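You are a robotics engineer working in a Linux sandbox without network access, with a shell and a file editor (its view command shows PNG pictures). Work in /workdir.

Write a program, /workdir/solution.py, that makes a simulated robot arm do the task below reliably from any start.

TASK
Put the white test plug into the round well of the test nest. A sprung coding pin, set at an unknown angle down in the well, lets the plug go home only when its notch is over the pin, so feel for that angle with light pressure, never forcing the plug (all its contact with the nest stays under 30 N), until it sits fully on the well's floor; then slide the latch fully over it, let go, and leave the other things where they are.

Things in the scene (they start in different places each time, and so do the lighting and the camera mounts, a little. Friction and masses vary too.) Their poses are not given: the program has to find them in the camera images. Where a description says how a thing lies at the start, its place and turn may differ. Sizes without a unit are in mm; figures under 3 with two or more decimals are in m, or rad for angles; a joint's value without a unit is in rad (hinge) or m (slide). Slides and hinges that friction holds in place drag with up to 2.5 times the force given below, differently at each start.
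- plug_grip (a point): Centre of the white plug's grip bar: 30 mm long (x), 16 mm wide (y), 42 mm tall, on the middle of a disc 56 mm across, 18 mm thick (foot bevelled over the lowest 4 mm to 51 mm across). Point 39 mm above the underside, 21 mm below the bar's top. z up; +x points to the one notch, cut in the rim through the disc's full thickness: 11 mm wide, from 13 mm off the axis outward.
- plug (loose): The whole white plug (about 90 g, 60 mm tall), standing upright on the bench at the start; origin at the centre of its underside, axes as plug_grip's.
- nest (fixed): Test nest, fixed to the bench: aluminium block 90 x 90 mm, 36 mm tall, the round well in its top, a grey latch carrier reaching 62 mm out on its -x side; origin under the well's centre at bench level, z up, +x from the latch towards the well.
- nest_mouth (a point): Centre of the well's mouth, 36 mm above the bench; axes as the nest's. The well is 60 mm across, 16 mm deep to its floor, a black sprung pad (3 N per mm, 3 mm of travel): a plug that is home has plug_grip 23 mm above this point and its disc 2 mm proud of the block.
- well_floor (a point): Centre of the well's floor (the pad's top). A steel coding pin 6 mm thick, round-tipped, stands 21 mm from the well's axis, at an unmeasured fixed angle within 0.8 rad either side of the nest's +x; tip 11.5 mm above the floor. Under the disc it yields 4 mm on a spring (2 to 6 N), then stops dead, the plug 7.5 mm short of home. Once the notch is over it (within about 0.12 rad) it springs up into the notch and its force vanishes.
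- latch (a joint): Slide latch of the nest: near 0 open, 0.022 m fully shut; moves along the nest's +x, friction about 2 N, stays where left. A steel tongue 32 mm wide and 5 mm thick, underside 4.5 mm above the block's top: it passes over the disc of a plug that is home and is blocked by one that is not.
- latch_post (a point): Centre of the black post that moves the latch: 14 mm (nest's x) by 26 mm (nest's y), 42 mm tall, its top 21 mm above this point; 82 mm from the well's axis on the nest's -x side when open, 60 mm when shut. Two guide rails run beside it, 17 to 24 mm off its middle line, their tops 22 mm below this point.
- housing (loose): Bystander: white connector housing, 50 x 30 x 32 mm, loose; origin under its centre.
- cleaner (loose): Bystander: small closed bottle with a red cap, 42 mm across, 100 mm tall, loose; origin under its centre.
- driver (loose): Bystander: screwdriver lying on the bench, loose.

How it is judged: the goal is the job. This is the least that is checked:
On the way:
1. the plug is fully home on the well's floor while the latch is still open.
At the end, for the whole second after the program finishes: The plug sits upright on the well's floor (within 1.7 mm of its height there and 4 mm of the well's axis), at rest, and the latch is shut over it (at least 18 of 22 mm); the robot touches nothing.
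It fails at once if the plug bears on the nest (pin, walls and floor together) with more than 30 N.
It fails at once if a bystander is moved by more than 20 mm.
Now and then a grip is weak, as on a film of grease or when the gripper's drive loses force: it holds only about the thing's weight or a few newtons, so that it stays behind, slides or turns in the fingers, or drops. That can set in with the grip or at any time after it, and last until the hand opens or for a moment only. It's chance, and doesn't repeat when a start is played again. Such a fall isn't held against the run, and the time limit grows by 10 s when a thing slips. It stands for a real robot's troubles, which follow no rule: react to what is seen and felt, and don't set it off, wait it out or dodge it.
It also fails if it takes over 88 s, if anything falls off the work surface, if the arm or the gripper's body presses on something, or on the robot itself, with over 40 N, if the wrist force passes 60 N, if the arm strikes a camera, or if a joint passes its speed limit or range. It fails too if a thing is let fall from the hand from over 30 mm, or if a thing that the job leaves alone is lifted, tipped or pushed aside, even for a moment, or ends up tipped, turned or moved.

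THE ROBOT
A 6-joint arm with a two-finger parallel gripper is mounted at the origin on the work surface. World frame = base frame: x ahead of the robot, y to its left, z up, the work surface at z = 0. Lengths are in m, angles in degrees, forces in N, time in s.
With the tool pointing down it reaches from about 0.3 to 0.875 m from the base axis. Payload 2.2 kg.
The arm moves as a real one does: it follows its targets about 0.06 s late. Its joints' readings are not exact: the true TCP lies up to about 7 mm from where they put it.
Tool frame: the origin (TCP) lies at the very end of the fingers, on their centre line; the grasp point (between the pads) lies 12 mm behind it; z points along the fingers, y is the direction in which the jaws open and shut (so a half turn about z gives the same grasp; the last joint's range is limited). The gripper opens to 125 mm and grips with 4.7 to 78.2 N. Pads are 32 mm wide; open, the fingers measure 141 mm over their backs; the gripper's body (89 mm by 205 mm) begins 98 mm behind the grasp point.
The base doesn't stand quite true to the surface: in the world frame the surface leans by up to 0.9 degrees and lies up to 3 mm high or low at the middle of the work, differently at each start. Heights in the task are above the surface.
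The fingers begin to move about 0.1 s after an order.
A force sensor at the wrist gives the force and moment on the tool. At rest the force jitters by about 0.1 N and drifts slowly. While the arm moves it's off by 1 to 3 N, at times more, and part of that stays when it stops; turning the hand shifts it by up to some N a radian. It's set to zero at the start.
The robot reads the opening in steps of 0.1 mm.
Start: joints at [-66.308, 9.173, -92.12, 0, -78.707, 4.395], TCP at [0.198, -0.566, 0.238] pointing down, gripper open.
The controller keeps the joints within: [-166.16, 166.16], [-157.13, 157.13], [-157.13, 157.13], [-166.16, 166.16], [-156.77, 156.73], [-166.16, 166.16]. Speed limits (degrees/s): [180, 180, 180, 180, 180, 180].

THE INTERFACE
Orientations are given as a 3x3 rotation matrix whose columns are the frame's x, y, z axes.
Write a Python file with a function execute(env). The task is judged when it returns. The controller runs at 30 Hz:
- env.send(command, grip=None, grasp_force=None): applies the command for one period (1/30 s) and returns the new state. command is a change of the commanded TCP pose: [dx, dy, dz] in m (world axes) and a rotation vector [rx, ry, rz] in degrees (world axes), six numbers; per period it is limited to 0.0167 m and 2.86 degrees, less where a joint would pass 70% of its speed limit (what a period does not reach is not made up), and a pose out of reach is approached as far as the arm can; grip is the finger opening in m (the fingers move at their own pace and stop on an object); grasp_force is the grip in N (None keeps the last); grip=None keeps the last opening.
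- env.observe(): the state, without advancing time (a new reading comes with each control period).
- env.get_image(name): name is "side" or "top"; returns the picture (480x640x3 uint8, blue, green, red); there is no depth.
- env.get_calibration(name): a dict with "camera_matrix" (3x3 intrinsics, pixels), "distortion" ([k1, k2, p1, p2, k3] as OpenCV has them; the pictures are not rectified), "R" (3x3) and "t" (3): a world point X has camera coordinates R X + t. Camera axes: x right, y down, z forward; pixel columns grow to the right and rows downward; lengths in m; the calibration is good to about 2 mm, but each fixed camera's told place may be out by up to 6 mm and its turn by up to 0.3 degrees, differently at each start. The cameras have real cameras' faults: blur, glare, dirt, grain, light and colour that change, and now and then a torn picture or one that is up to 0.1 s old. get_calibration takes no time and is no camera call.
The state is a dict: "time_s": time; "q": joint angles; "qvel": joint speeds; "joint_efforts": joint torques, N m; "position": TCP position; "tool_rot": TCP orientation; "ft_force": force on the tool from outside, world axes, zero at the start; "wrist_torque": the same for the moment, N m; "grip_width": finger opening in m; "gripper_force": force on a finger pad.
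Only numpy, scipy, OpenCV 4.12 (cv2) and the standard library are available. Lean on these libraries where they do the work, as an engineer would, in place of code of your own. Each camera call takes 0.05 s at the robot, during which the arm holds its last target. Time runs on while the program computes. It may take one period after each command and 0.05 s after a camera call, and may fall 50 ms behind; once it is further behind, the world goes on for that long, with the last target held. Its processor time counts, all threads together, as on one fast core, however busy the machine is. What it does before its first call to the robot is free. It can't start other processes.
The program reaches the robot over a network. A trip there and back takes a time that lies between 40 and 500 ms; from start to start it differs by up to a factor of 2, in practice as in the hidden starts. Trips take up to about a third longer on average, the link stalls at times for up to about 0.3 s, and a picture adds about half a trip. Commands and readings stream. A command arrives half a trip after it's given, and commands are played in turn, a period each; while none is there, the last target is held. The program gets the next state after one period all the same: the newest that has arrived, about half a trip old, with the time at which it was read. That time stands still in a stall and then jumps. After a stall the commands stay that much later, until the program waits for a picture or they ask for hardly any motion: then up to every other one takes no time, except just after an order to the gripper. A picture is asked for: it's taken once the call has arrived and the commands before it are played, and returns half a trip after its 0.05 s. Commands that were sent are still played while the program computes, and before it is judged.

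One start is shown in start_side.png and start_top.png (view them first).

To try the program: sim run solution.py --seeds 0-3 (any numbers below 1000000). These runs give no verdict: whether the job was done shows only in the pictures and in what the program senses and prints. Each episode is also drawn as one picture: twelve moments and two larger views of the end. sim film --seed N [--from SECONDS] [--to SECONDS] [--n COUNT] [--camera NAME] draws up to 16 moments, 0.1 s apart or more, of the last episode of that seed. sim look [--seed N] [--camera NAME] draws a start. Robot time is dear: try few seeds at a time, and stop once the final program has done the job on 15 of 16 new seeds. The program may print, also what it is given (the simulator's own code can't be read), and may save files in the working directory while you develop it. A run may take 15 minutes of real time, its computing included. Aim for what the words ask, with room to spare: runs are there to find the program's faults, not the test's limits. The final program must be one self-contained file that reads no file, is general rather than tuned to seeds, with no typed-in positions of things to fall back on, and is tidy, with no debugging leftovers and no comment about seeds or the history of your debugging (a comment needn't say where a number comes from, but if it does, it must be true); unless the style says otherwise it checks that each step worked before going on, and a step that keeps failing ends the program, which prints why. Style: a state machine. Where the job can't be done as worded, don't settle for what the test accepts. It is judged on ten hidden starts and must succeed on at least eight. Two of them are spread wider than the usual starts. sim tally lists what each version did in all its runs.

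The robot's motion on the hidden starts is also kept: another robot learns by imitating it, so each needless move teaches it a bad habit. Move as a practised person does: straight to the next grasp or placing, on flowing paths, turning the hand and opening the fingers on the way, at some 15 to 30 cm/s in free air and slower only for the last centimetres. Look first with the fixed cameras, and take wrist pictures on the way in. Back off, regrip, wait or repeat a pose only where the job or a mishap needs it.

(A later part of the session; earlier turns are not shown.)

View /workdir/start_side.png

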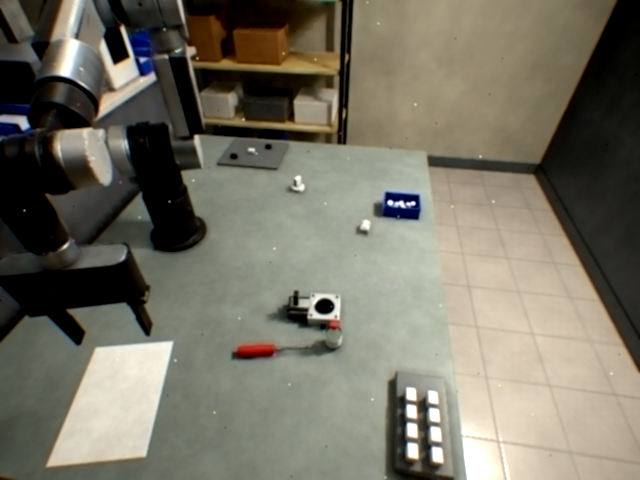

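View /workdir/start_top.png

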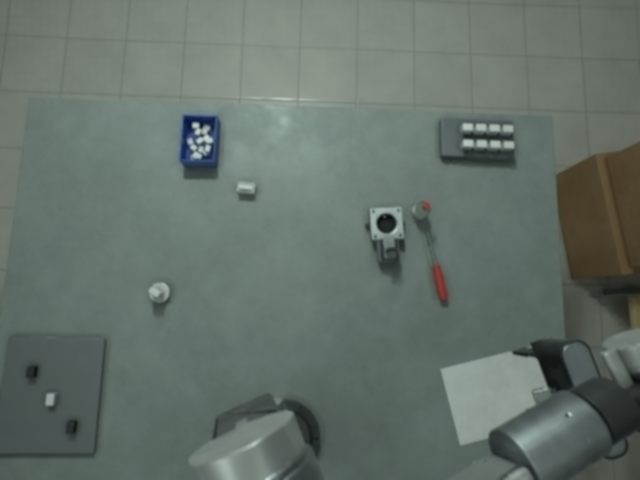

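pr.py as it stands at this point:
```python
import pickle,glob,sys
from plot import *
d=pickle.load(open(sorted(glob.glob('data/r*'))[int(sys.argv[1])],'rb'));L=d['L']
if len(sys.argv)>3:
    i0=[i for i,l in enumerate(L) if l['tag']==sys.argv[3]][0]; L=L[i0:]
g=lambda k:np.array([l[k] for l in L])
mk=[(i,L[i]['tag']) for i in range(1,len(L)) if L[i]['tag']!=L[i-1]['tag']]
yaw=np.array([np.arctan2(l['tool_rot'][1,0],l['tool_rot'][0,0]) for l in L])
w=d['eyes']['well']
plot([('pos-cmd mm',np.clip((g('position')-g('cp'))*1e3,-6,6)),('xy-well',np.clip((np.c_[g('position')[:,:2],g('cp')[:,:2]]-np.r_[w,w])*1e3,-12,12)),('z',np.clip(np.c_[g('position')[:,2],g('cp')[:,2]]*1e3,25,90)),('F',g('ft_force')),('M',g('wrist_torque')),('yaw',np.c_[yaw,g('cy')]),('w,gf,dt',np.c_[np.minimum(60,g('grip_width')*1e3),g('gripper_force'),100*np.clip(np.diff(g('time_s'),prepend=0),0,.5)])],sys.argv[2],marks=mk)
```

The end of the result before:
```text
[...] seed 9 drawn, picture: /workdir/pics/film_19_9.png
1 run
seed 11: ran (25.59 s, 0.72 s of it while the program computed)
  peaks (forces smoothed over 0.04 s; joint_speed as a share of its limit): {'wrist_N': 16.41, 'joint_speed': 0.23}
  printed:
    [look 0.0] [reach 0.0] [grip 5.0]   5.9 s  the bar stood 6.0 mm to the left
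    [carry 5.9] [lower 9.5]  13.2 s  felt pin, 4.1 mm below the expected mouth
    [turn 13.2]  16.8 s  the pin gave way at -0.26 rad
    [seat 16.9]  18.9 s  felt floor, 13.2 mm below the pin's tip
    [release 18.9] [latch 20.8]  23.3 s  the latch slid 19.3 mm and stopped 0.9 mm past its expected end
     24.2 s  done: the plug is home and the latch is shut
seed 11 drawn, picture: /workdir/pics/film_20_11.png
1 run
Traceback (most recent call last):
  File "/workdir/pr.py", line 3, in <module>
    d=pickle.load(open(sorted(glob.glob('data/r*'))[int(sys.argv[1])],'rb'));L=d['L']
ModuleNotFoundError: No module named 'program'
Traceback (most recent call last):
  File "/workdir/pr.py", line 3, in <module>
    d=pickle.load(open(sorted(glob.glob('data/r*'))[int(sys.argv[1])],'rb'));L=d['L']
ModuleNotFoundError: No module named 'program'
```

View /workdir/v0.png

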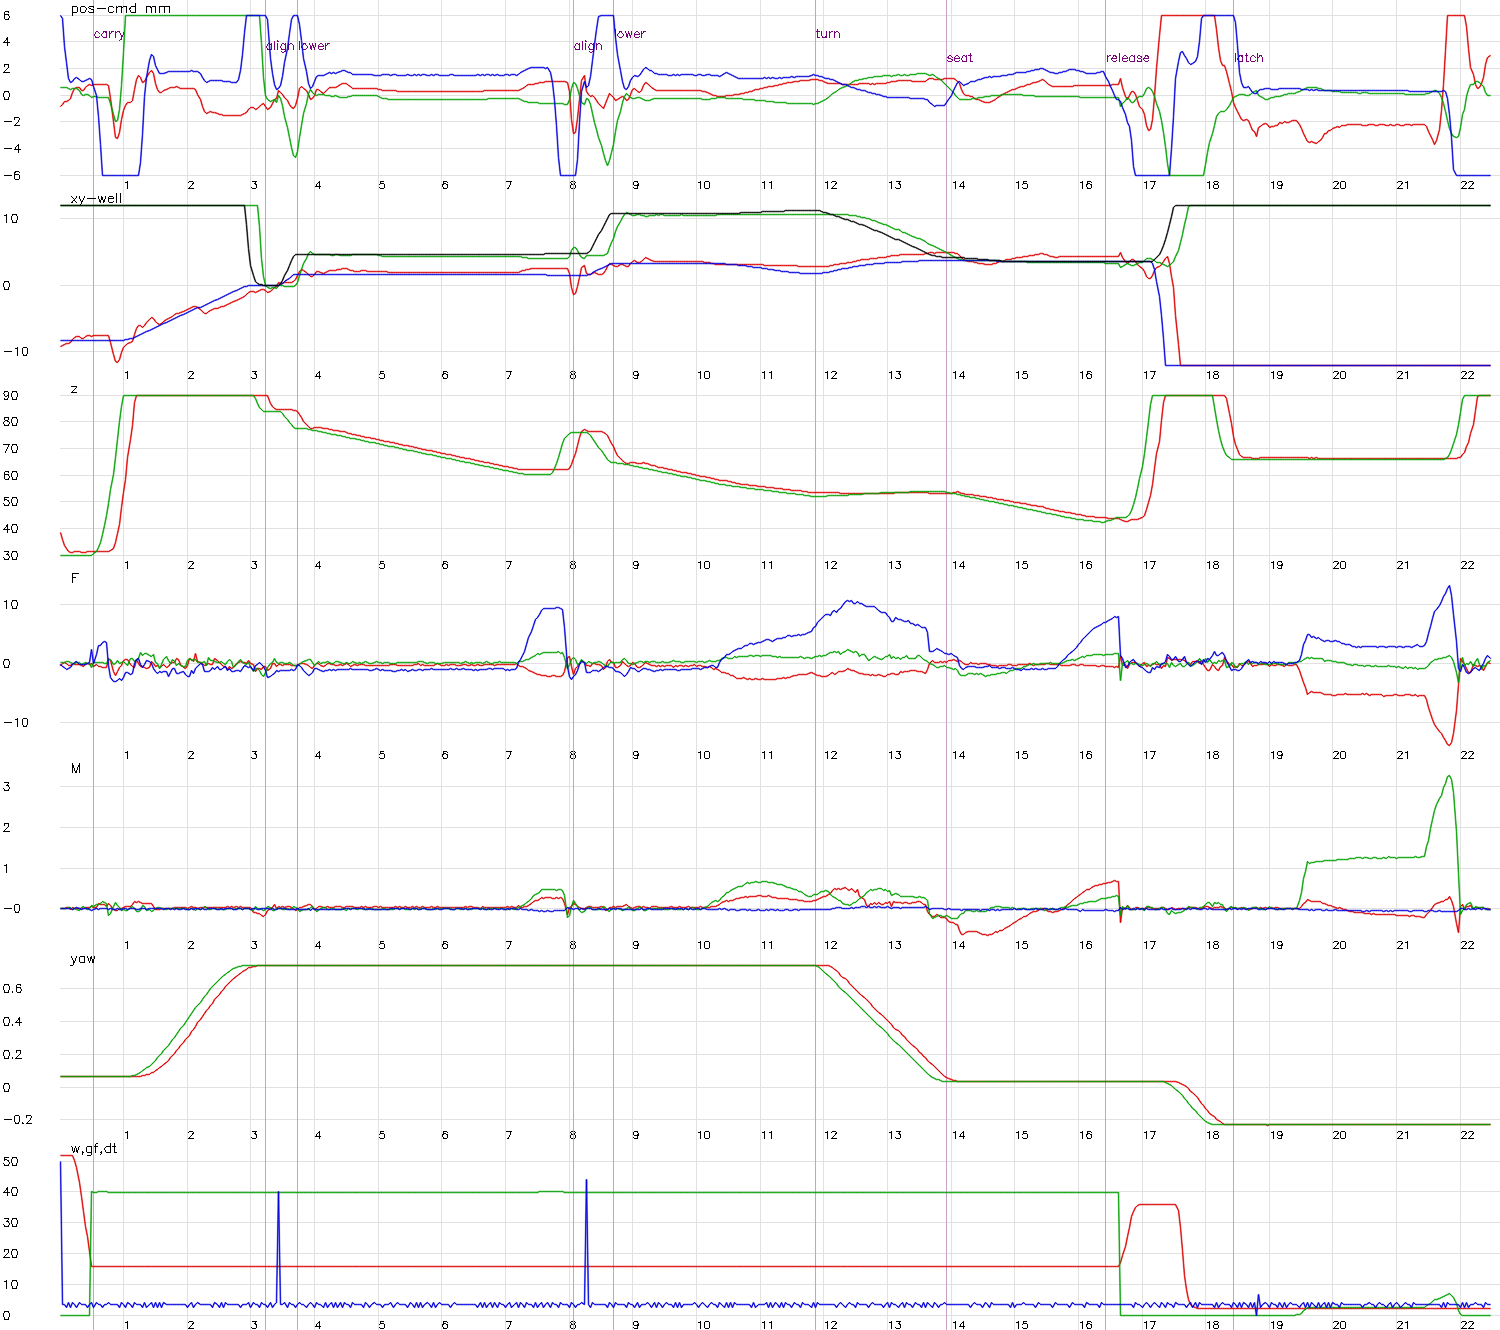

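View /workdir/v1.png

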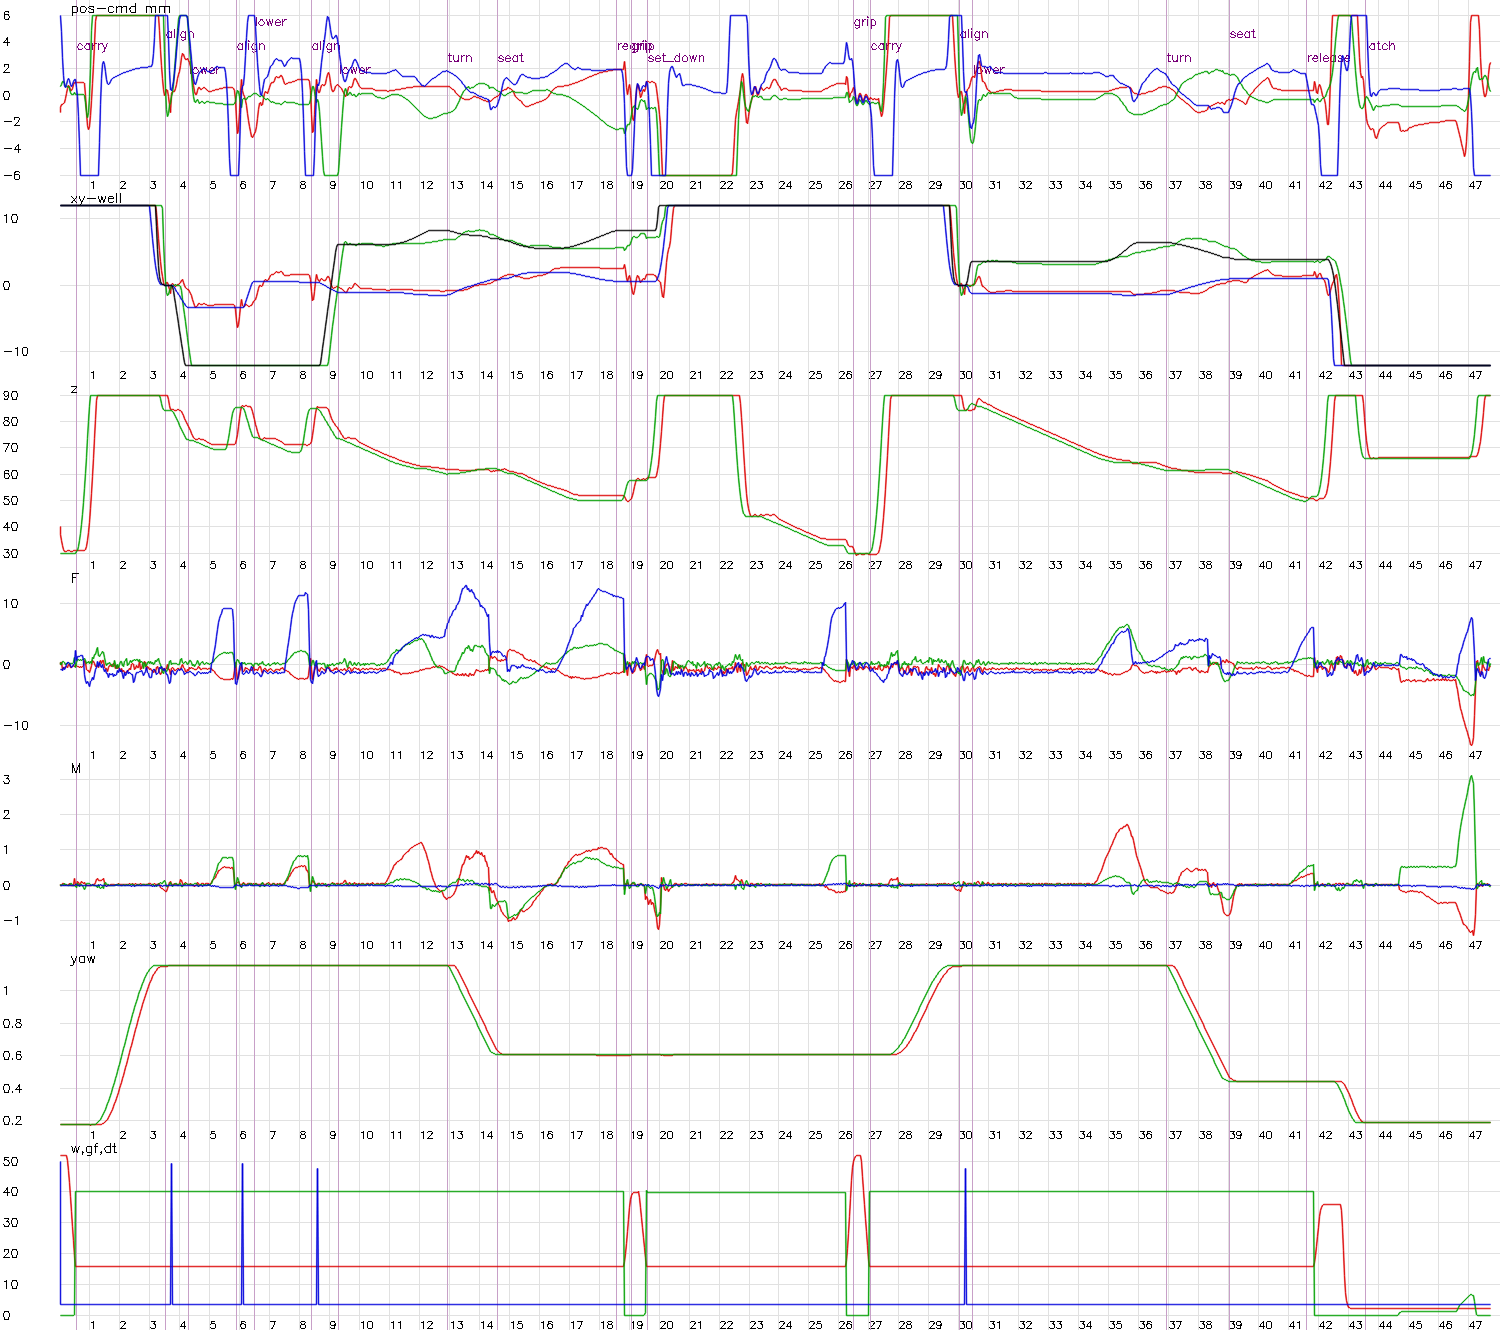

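```bash
cd /workdir; echo "class WellOdds: pass" > program.py; sed -i "s/'arm','eyes','say')/'arm','eyes','say','well_odds')/" harness.txt; python pr.py -3 v0.png grip; python pr.py -2 v1.png grip
```

View /workdir/v0.png

View /workdir/v1.png

View /workdir/pics/film_18_2.png

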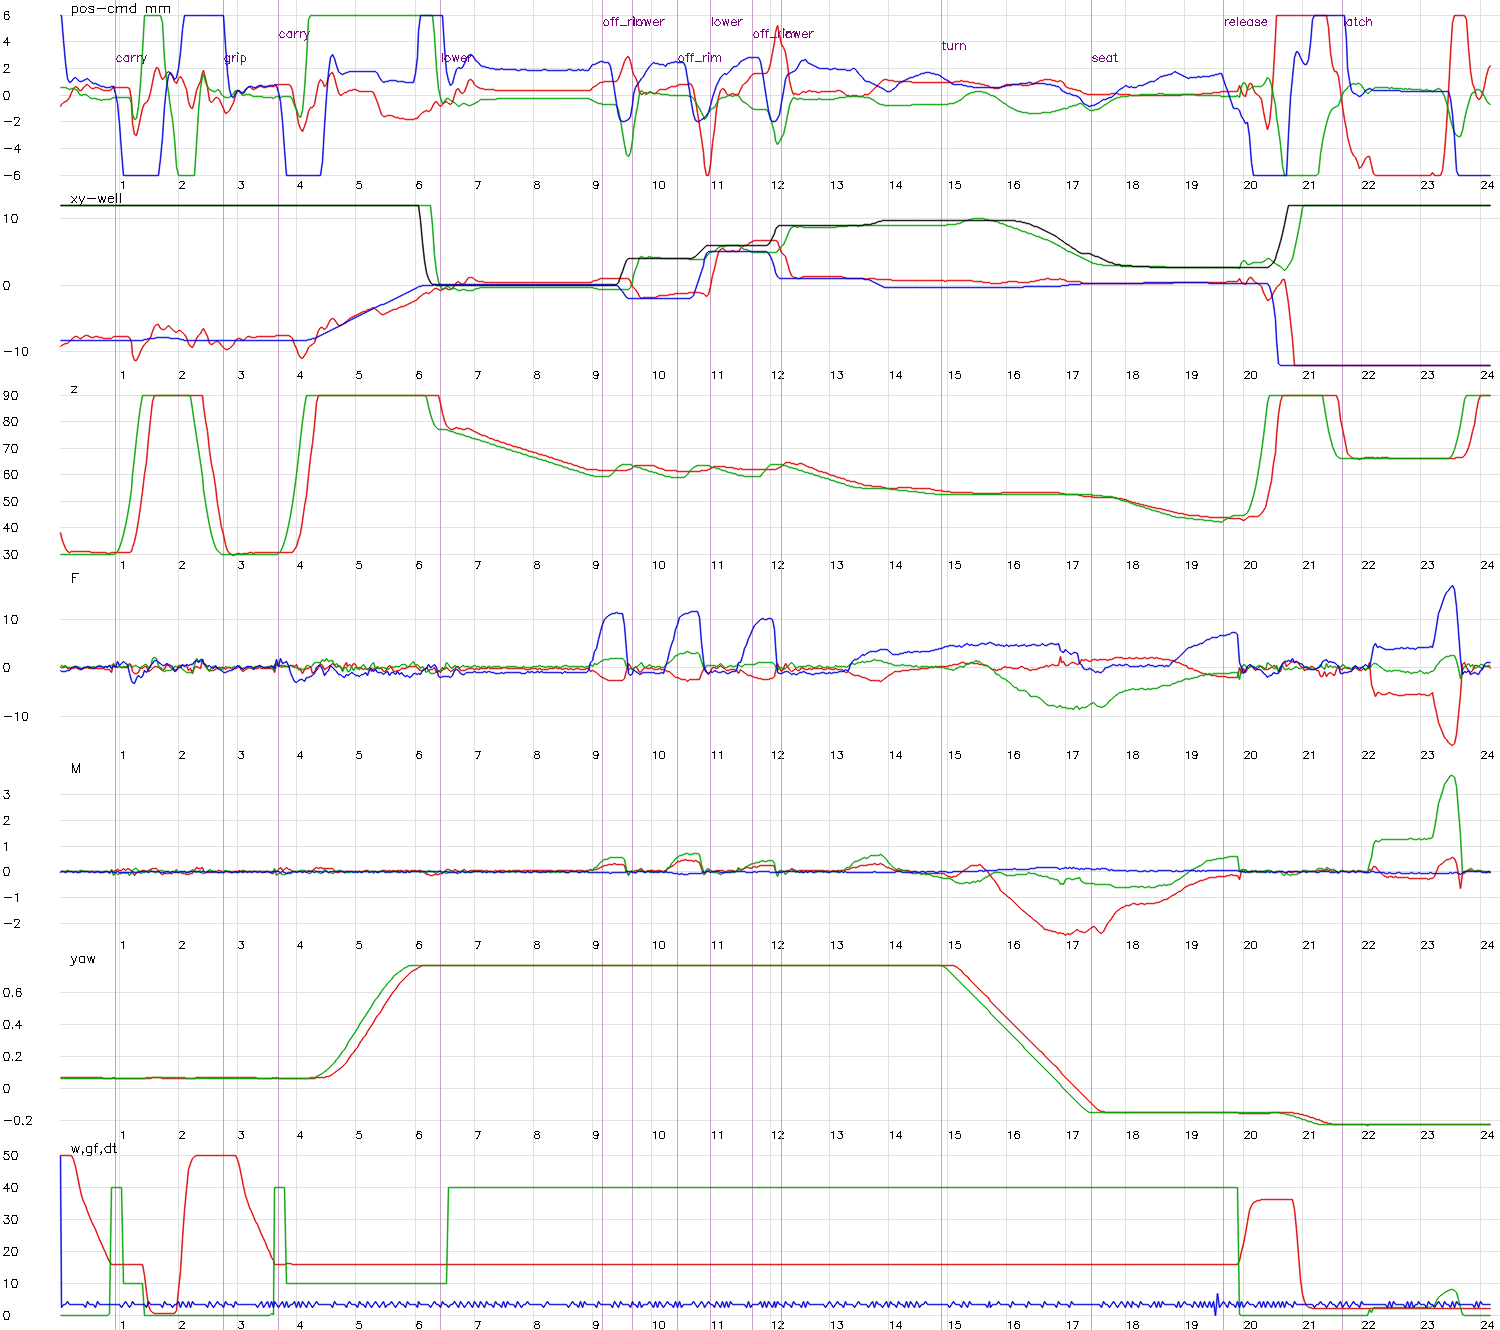

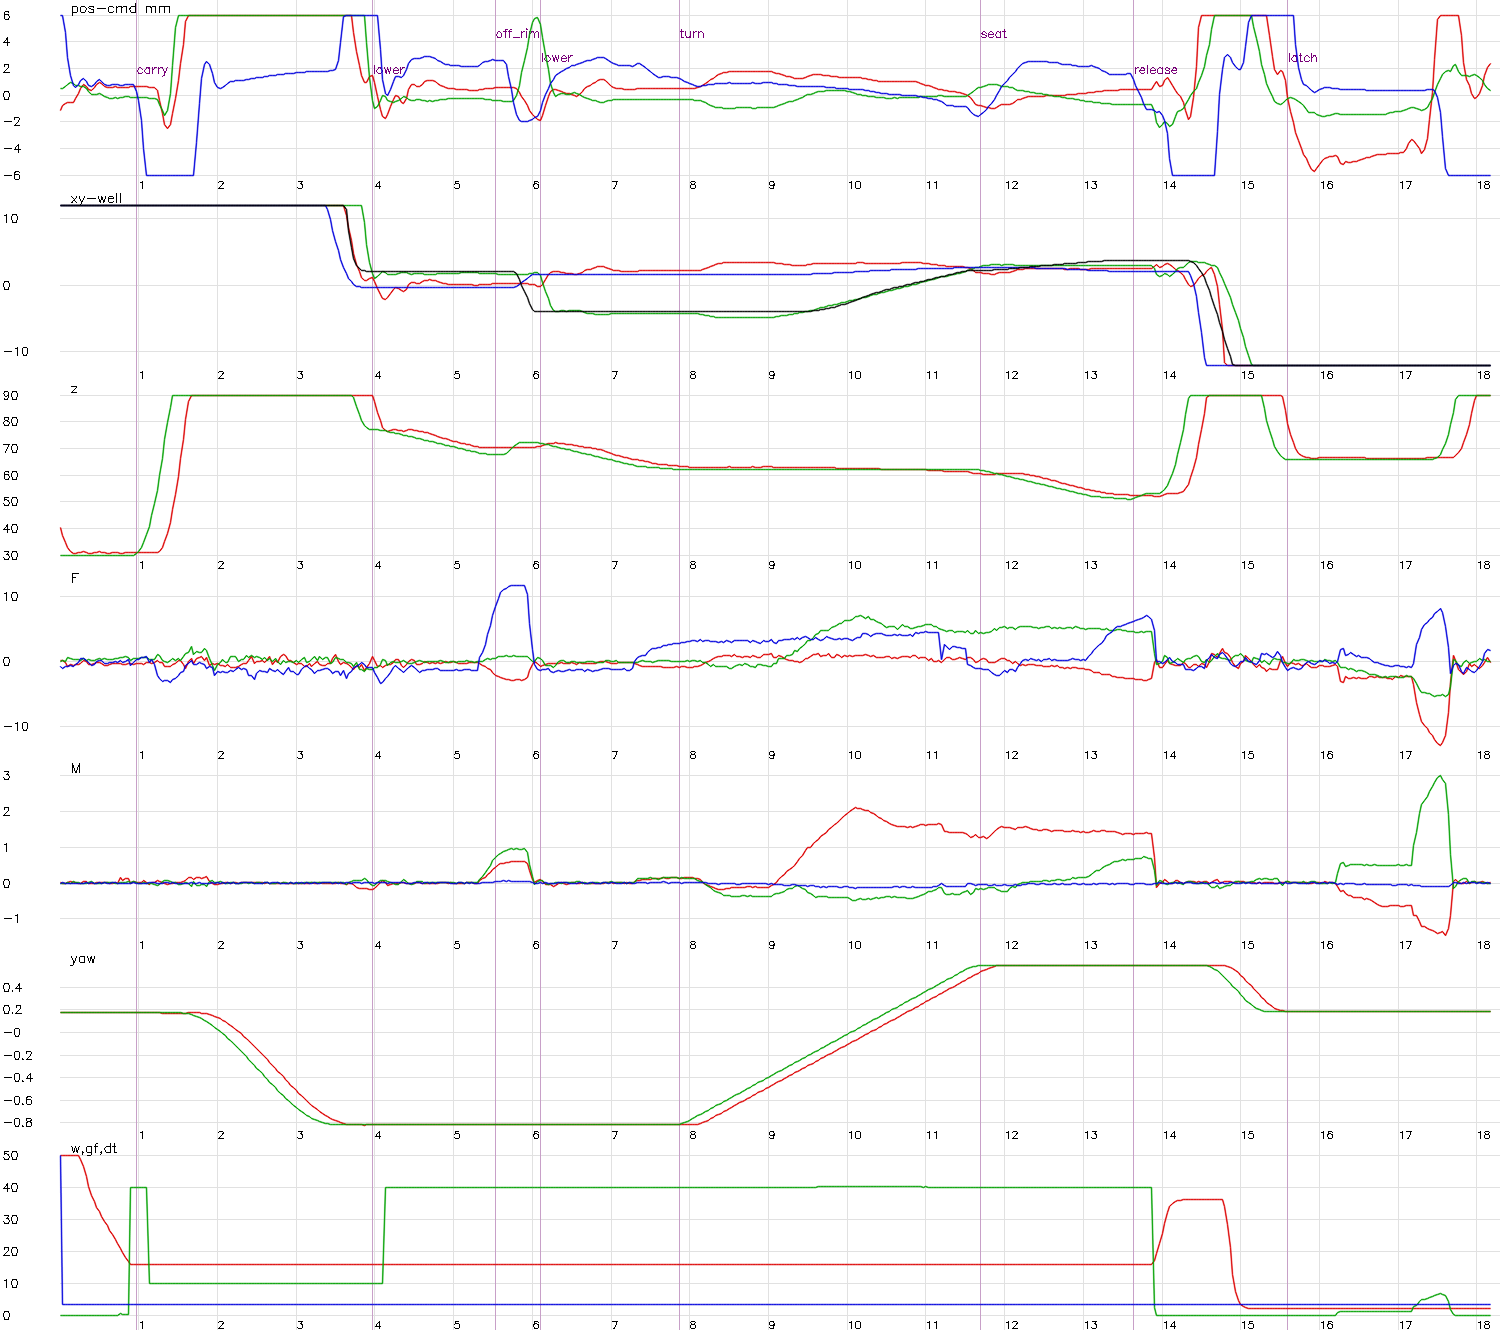

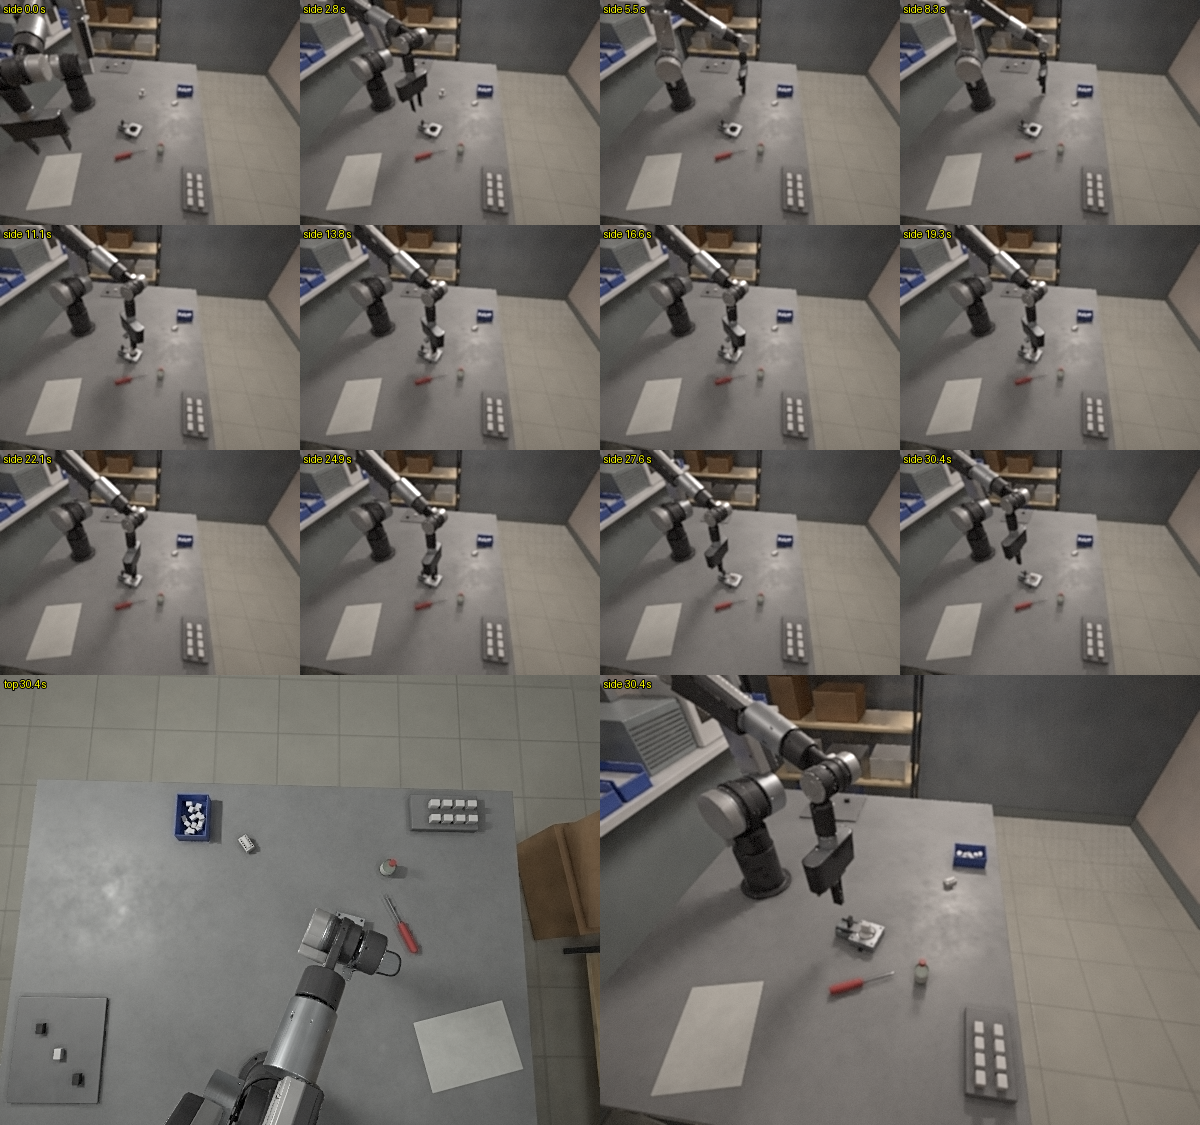

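```bash
cd /workdir; cat > cov.py <<'E'
import numpy as np
C={'top':np.array([360,-60,1280.]),'side':np.array([680,-900,865.])}
# state: top6 side6 surf3 robot3 P2 W2
sig=np.r_[[3.3]*3,[.003]*3,[3.3]*3,[.003]*3,1.8,.007,.007,3,3,2,1e3,1e3,1e3,1e3]
I=np.eye(22)
def cam(n,X,d):
    o=0 if n=='top' else 6; r=X-C[n]
    d=d+I[o:o+3]+np.cross(I[o+3:o+6].T,r).T
    return d[:2]-np.outer(r[:2]/r[2],d[2])
def surf(X): return I[12]+I[13]*(X[0]-550)+I[14]*X[1]
def rob(X):
    r=X[:2]/np.linalg.norm(X[:2]); return np.vstack([r[0]*I[15]-r[1]*I[16],r[1]*I[15]+r[0]*I[16],I[17]])
P=np.array([520,220,18.]);W=np.array([580,-150,36.]);H=np.array([520,220,80.]);S=np.array([198,-566,238.]);HW=np.array([580,-150,100.])
p=np.vstack([I[18:20],surf(P)]);w=np.vstack([I[20:22],surf(W)])
def lat(X): r=(X-C['side'])[:2]; r=r/np.linalg.norm(r); return np.array([[r[1],-r[0]],r])
O={'base':[(cam('top',P,p),.8),(cam('top',W,w),.8),(cam('side',W,w),1.2)],
'touch':[((p-rob(P))[1:2],.8)],'pside':[(lat(P)[:1]@cam('side',P,p),1.5),(lat(P)[1:]@cam('side',P,p),3)],
'hlat':[(lat(H)[:1]@cam('side',H,rob(H)),1)],'hvert':[(lat(H)[1:]@cam('side',H,rob(H)),2.5)],
'sside':[(cam('side',S,rob(S)),2)],'wlat':[(lat(HW)[:1]@cam('side',HW,rob(HW)),1)]}
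for ks in ['base','base touch','base touch hlat','base touch hlat pside','base touch hlat hvert','base touch hlat hvert pside','base touch sside','base touch hlat hvert pside sside','base touch wlat']:
    A=np.vstack([a/s for k in ks.split() for a,s in O[k]]); Cv=np.linalg.inv(A.T@A+np.diag(sig**-2.))
    f=lambda M:np.sqrt(np.diag(M@Cv@M.T)).round(1)
    a=p-rob(P); b=w-rob(W); dx=a[0]
    print(ks.ljust(36),'plug',f(a),'entry',f(b[:2]-np.outer([.7,.7],dx)),f(b[:2]-np.outer([.7,-.7],dx)),'dz',f((b-a)[2:]))
E
python cov.py
```

```text
base                                 plug [4.8 5.3 3.1] entry [2.5 6.8] [2.5 5.3] dz [2.6]
base touch                           plug [4.8 0.8 3.1] entry [2.2 5.1] [2.2 3. ] dz [2.6]
base touch hlat                      plug [2.4 0.8 3.1] entry [2.  3.1] [2.  2.3] dz [2.6]
base touch hlat pside                plug [1.6 0.8 3. ] entry [1.9 2.6] [1.9 2.2] dz [2.1]
base touch hlat hvert                plug [2.4 0.8 2.7] entry [2. 3.] [2.  2.3] dz [2.6]
base touch hlat hvert pside          plug [1.6 0.8 2.1] entry [1.9 2.5] [1.9 2.1] dz [2.1]
base touch sside                     plug [4.3 0.8 3. ] entry [1.7 4.2] [1.7 2.7] dz [2.6]
base touch hlat hvert pside sside    plug [1.6 0.8 2.1] entry [1.4 2.1] [1.4 1.8] dz [2.1]
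base touch wlat                      plug [2.8 0.8 3.1] entry [1.7 3.5] [1.7 2.4] dz [2.6]
```

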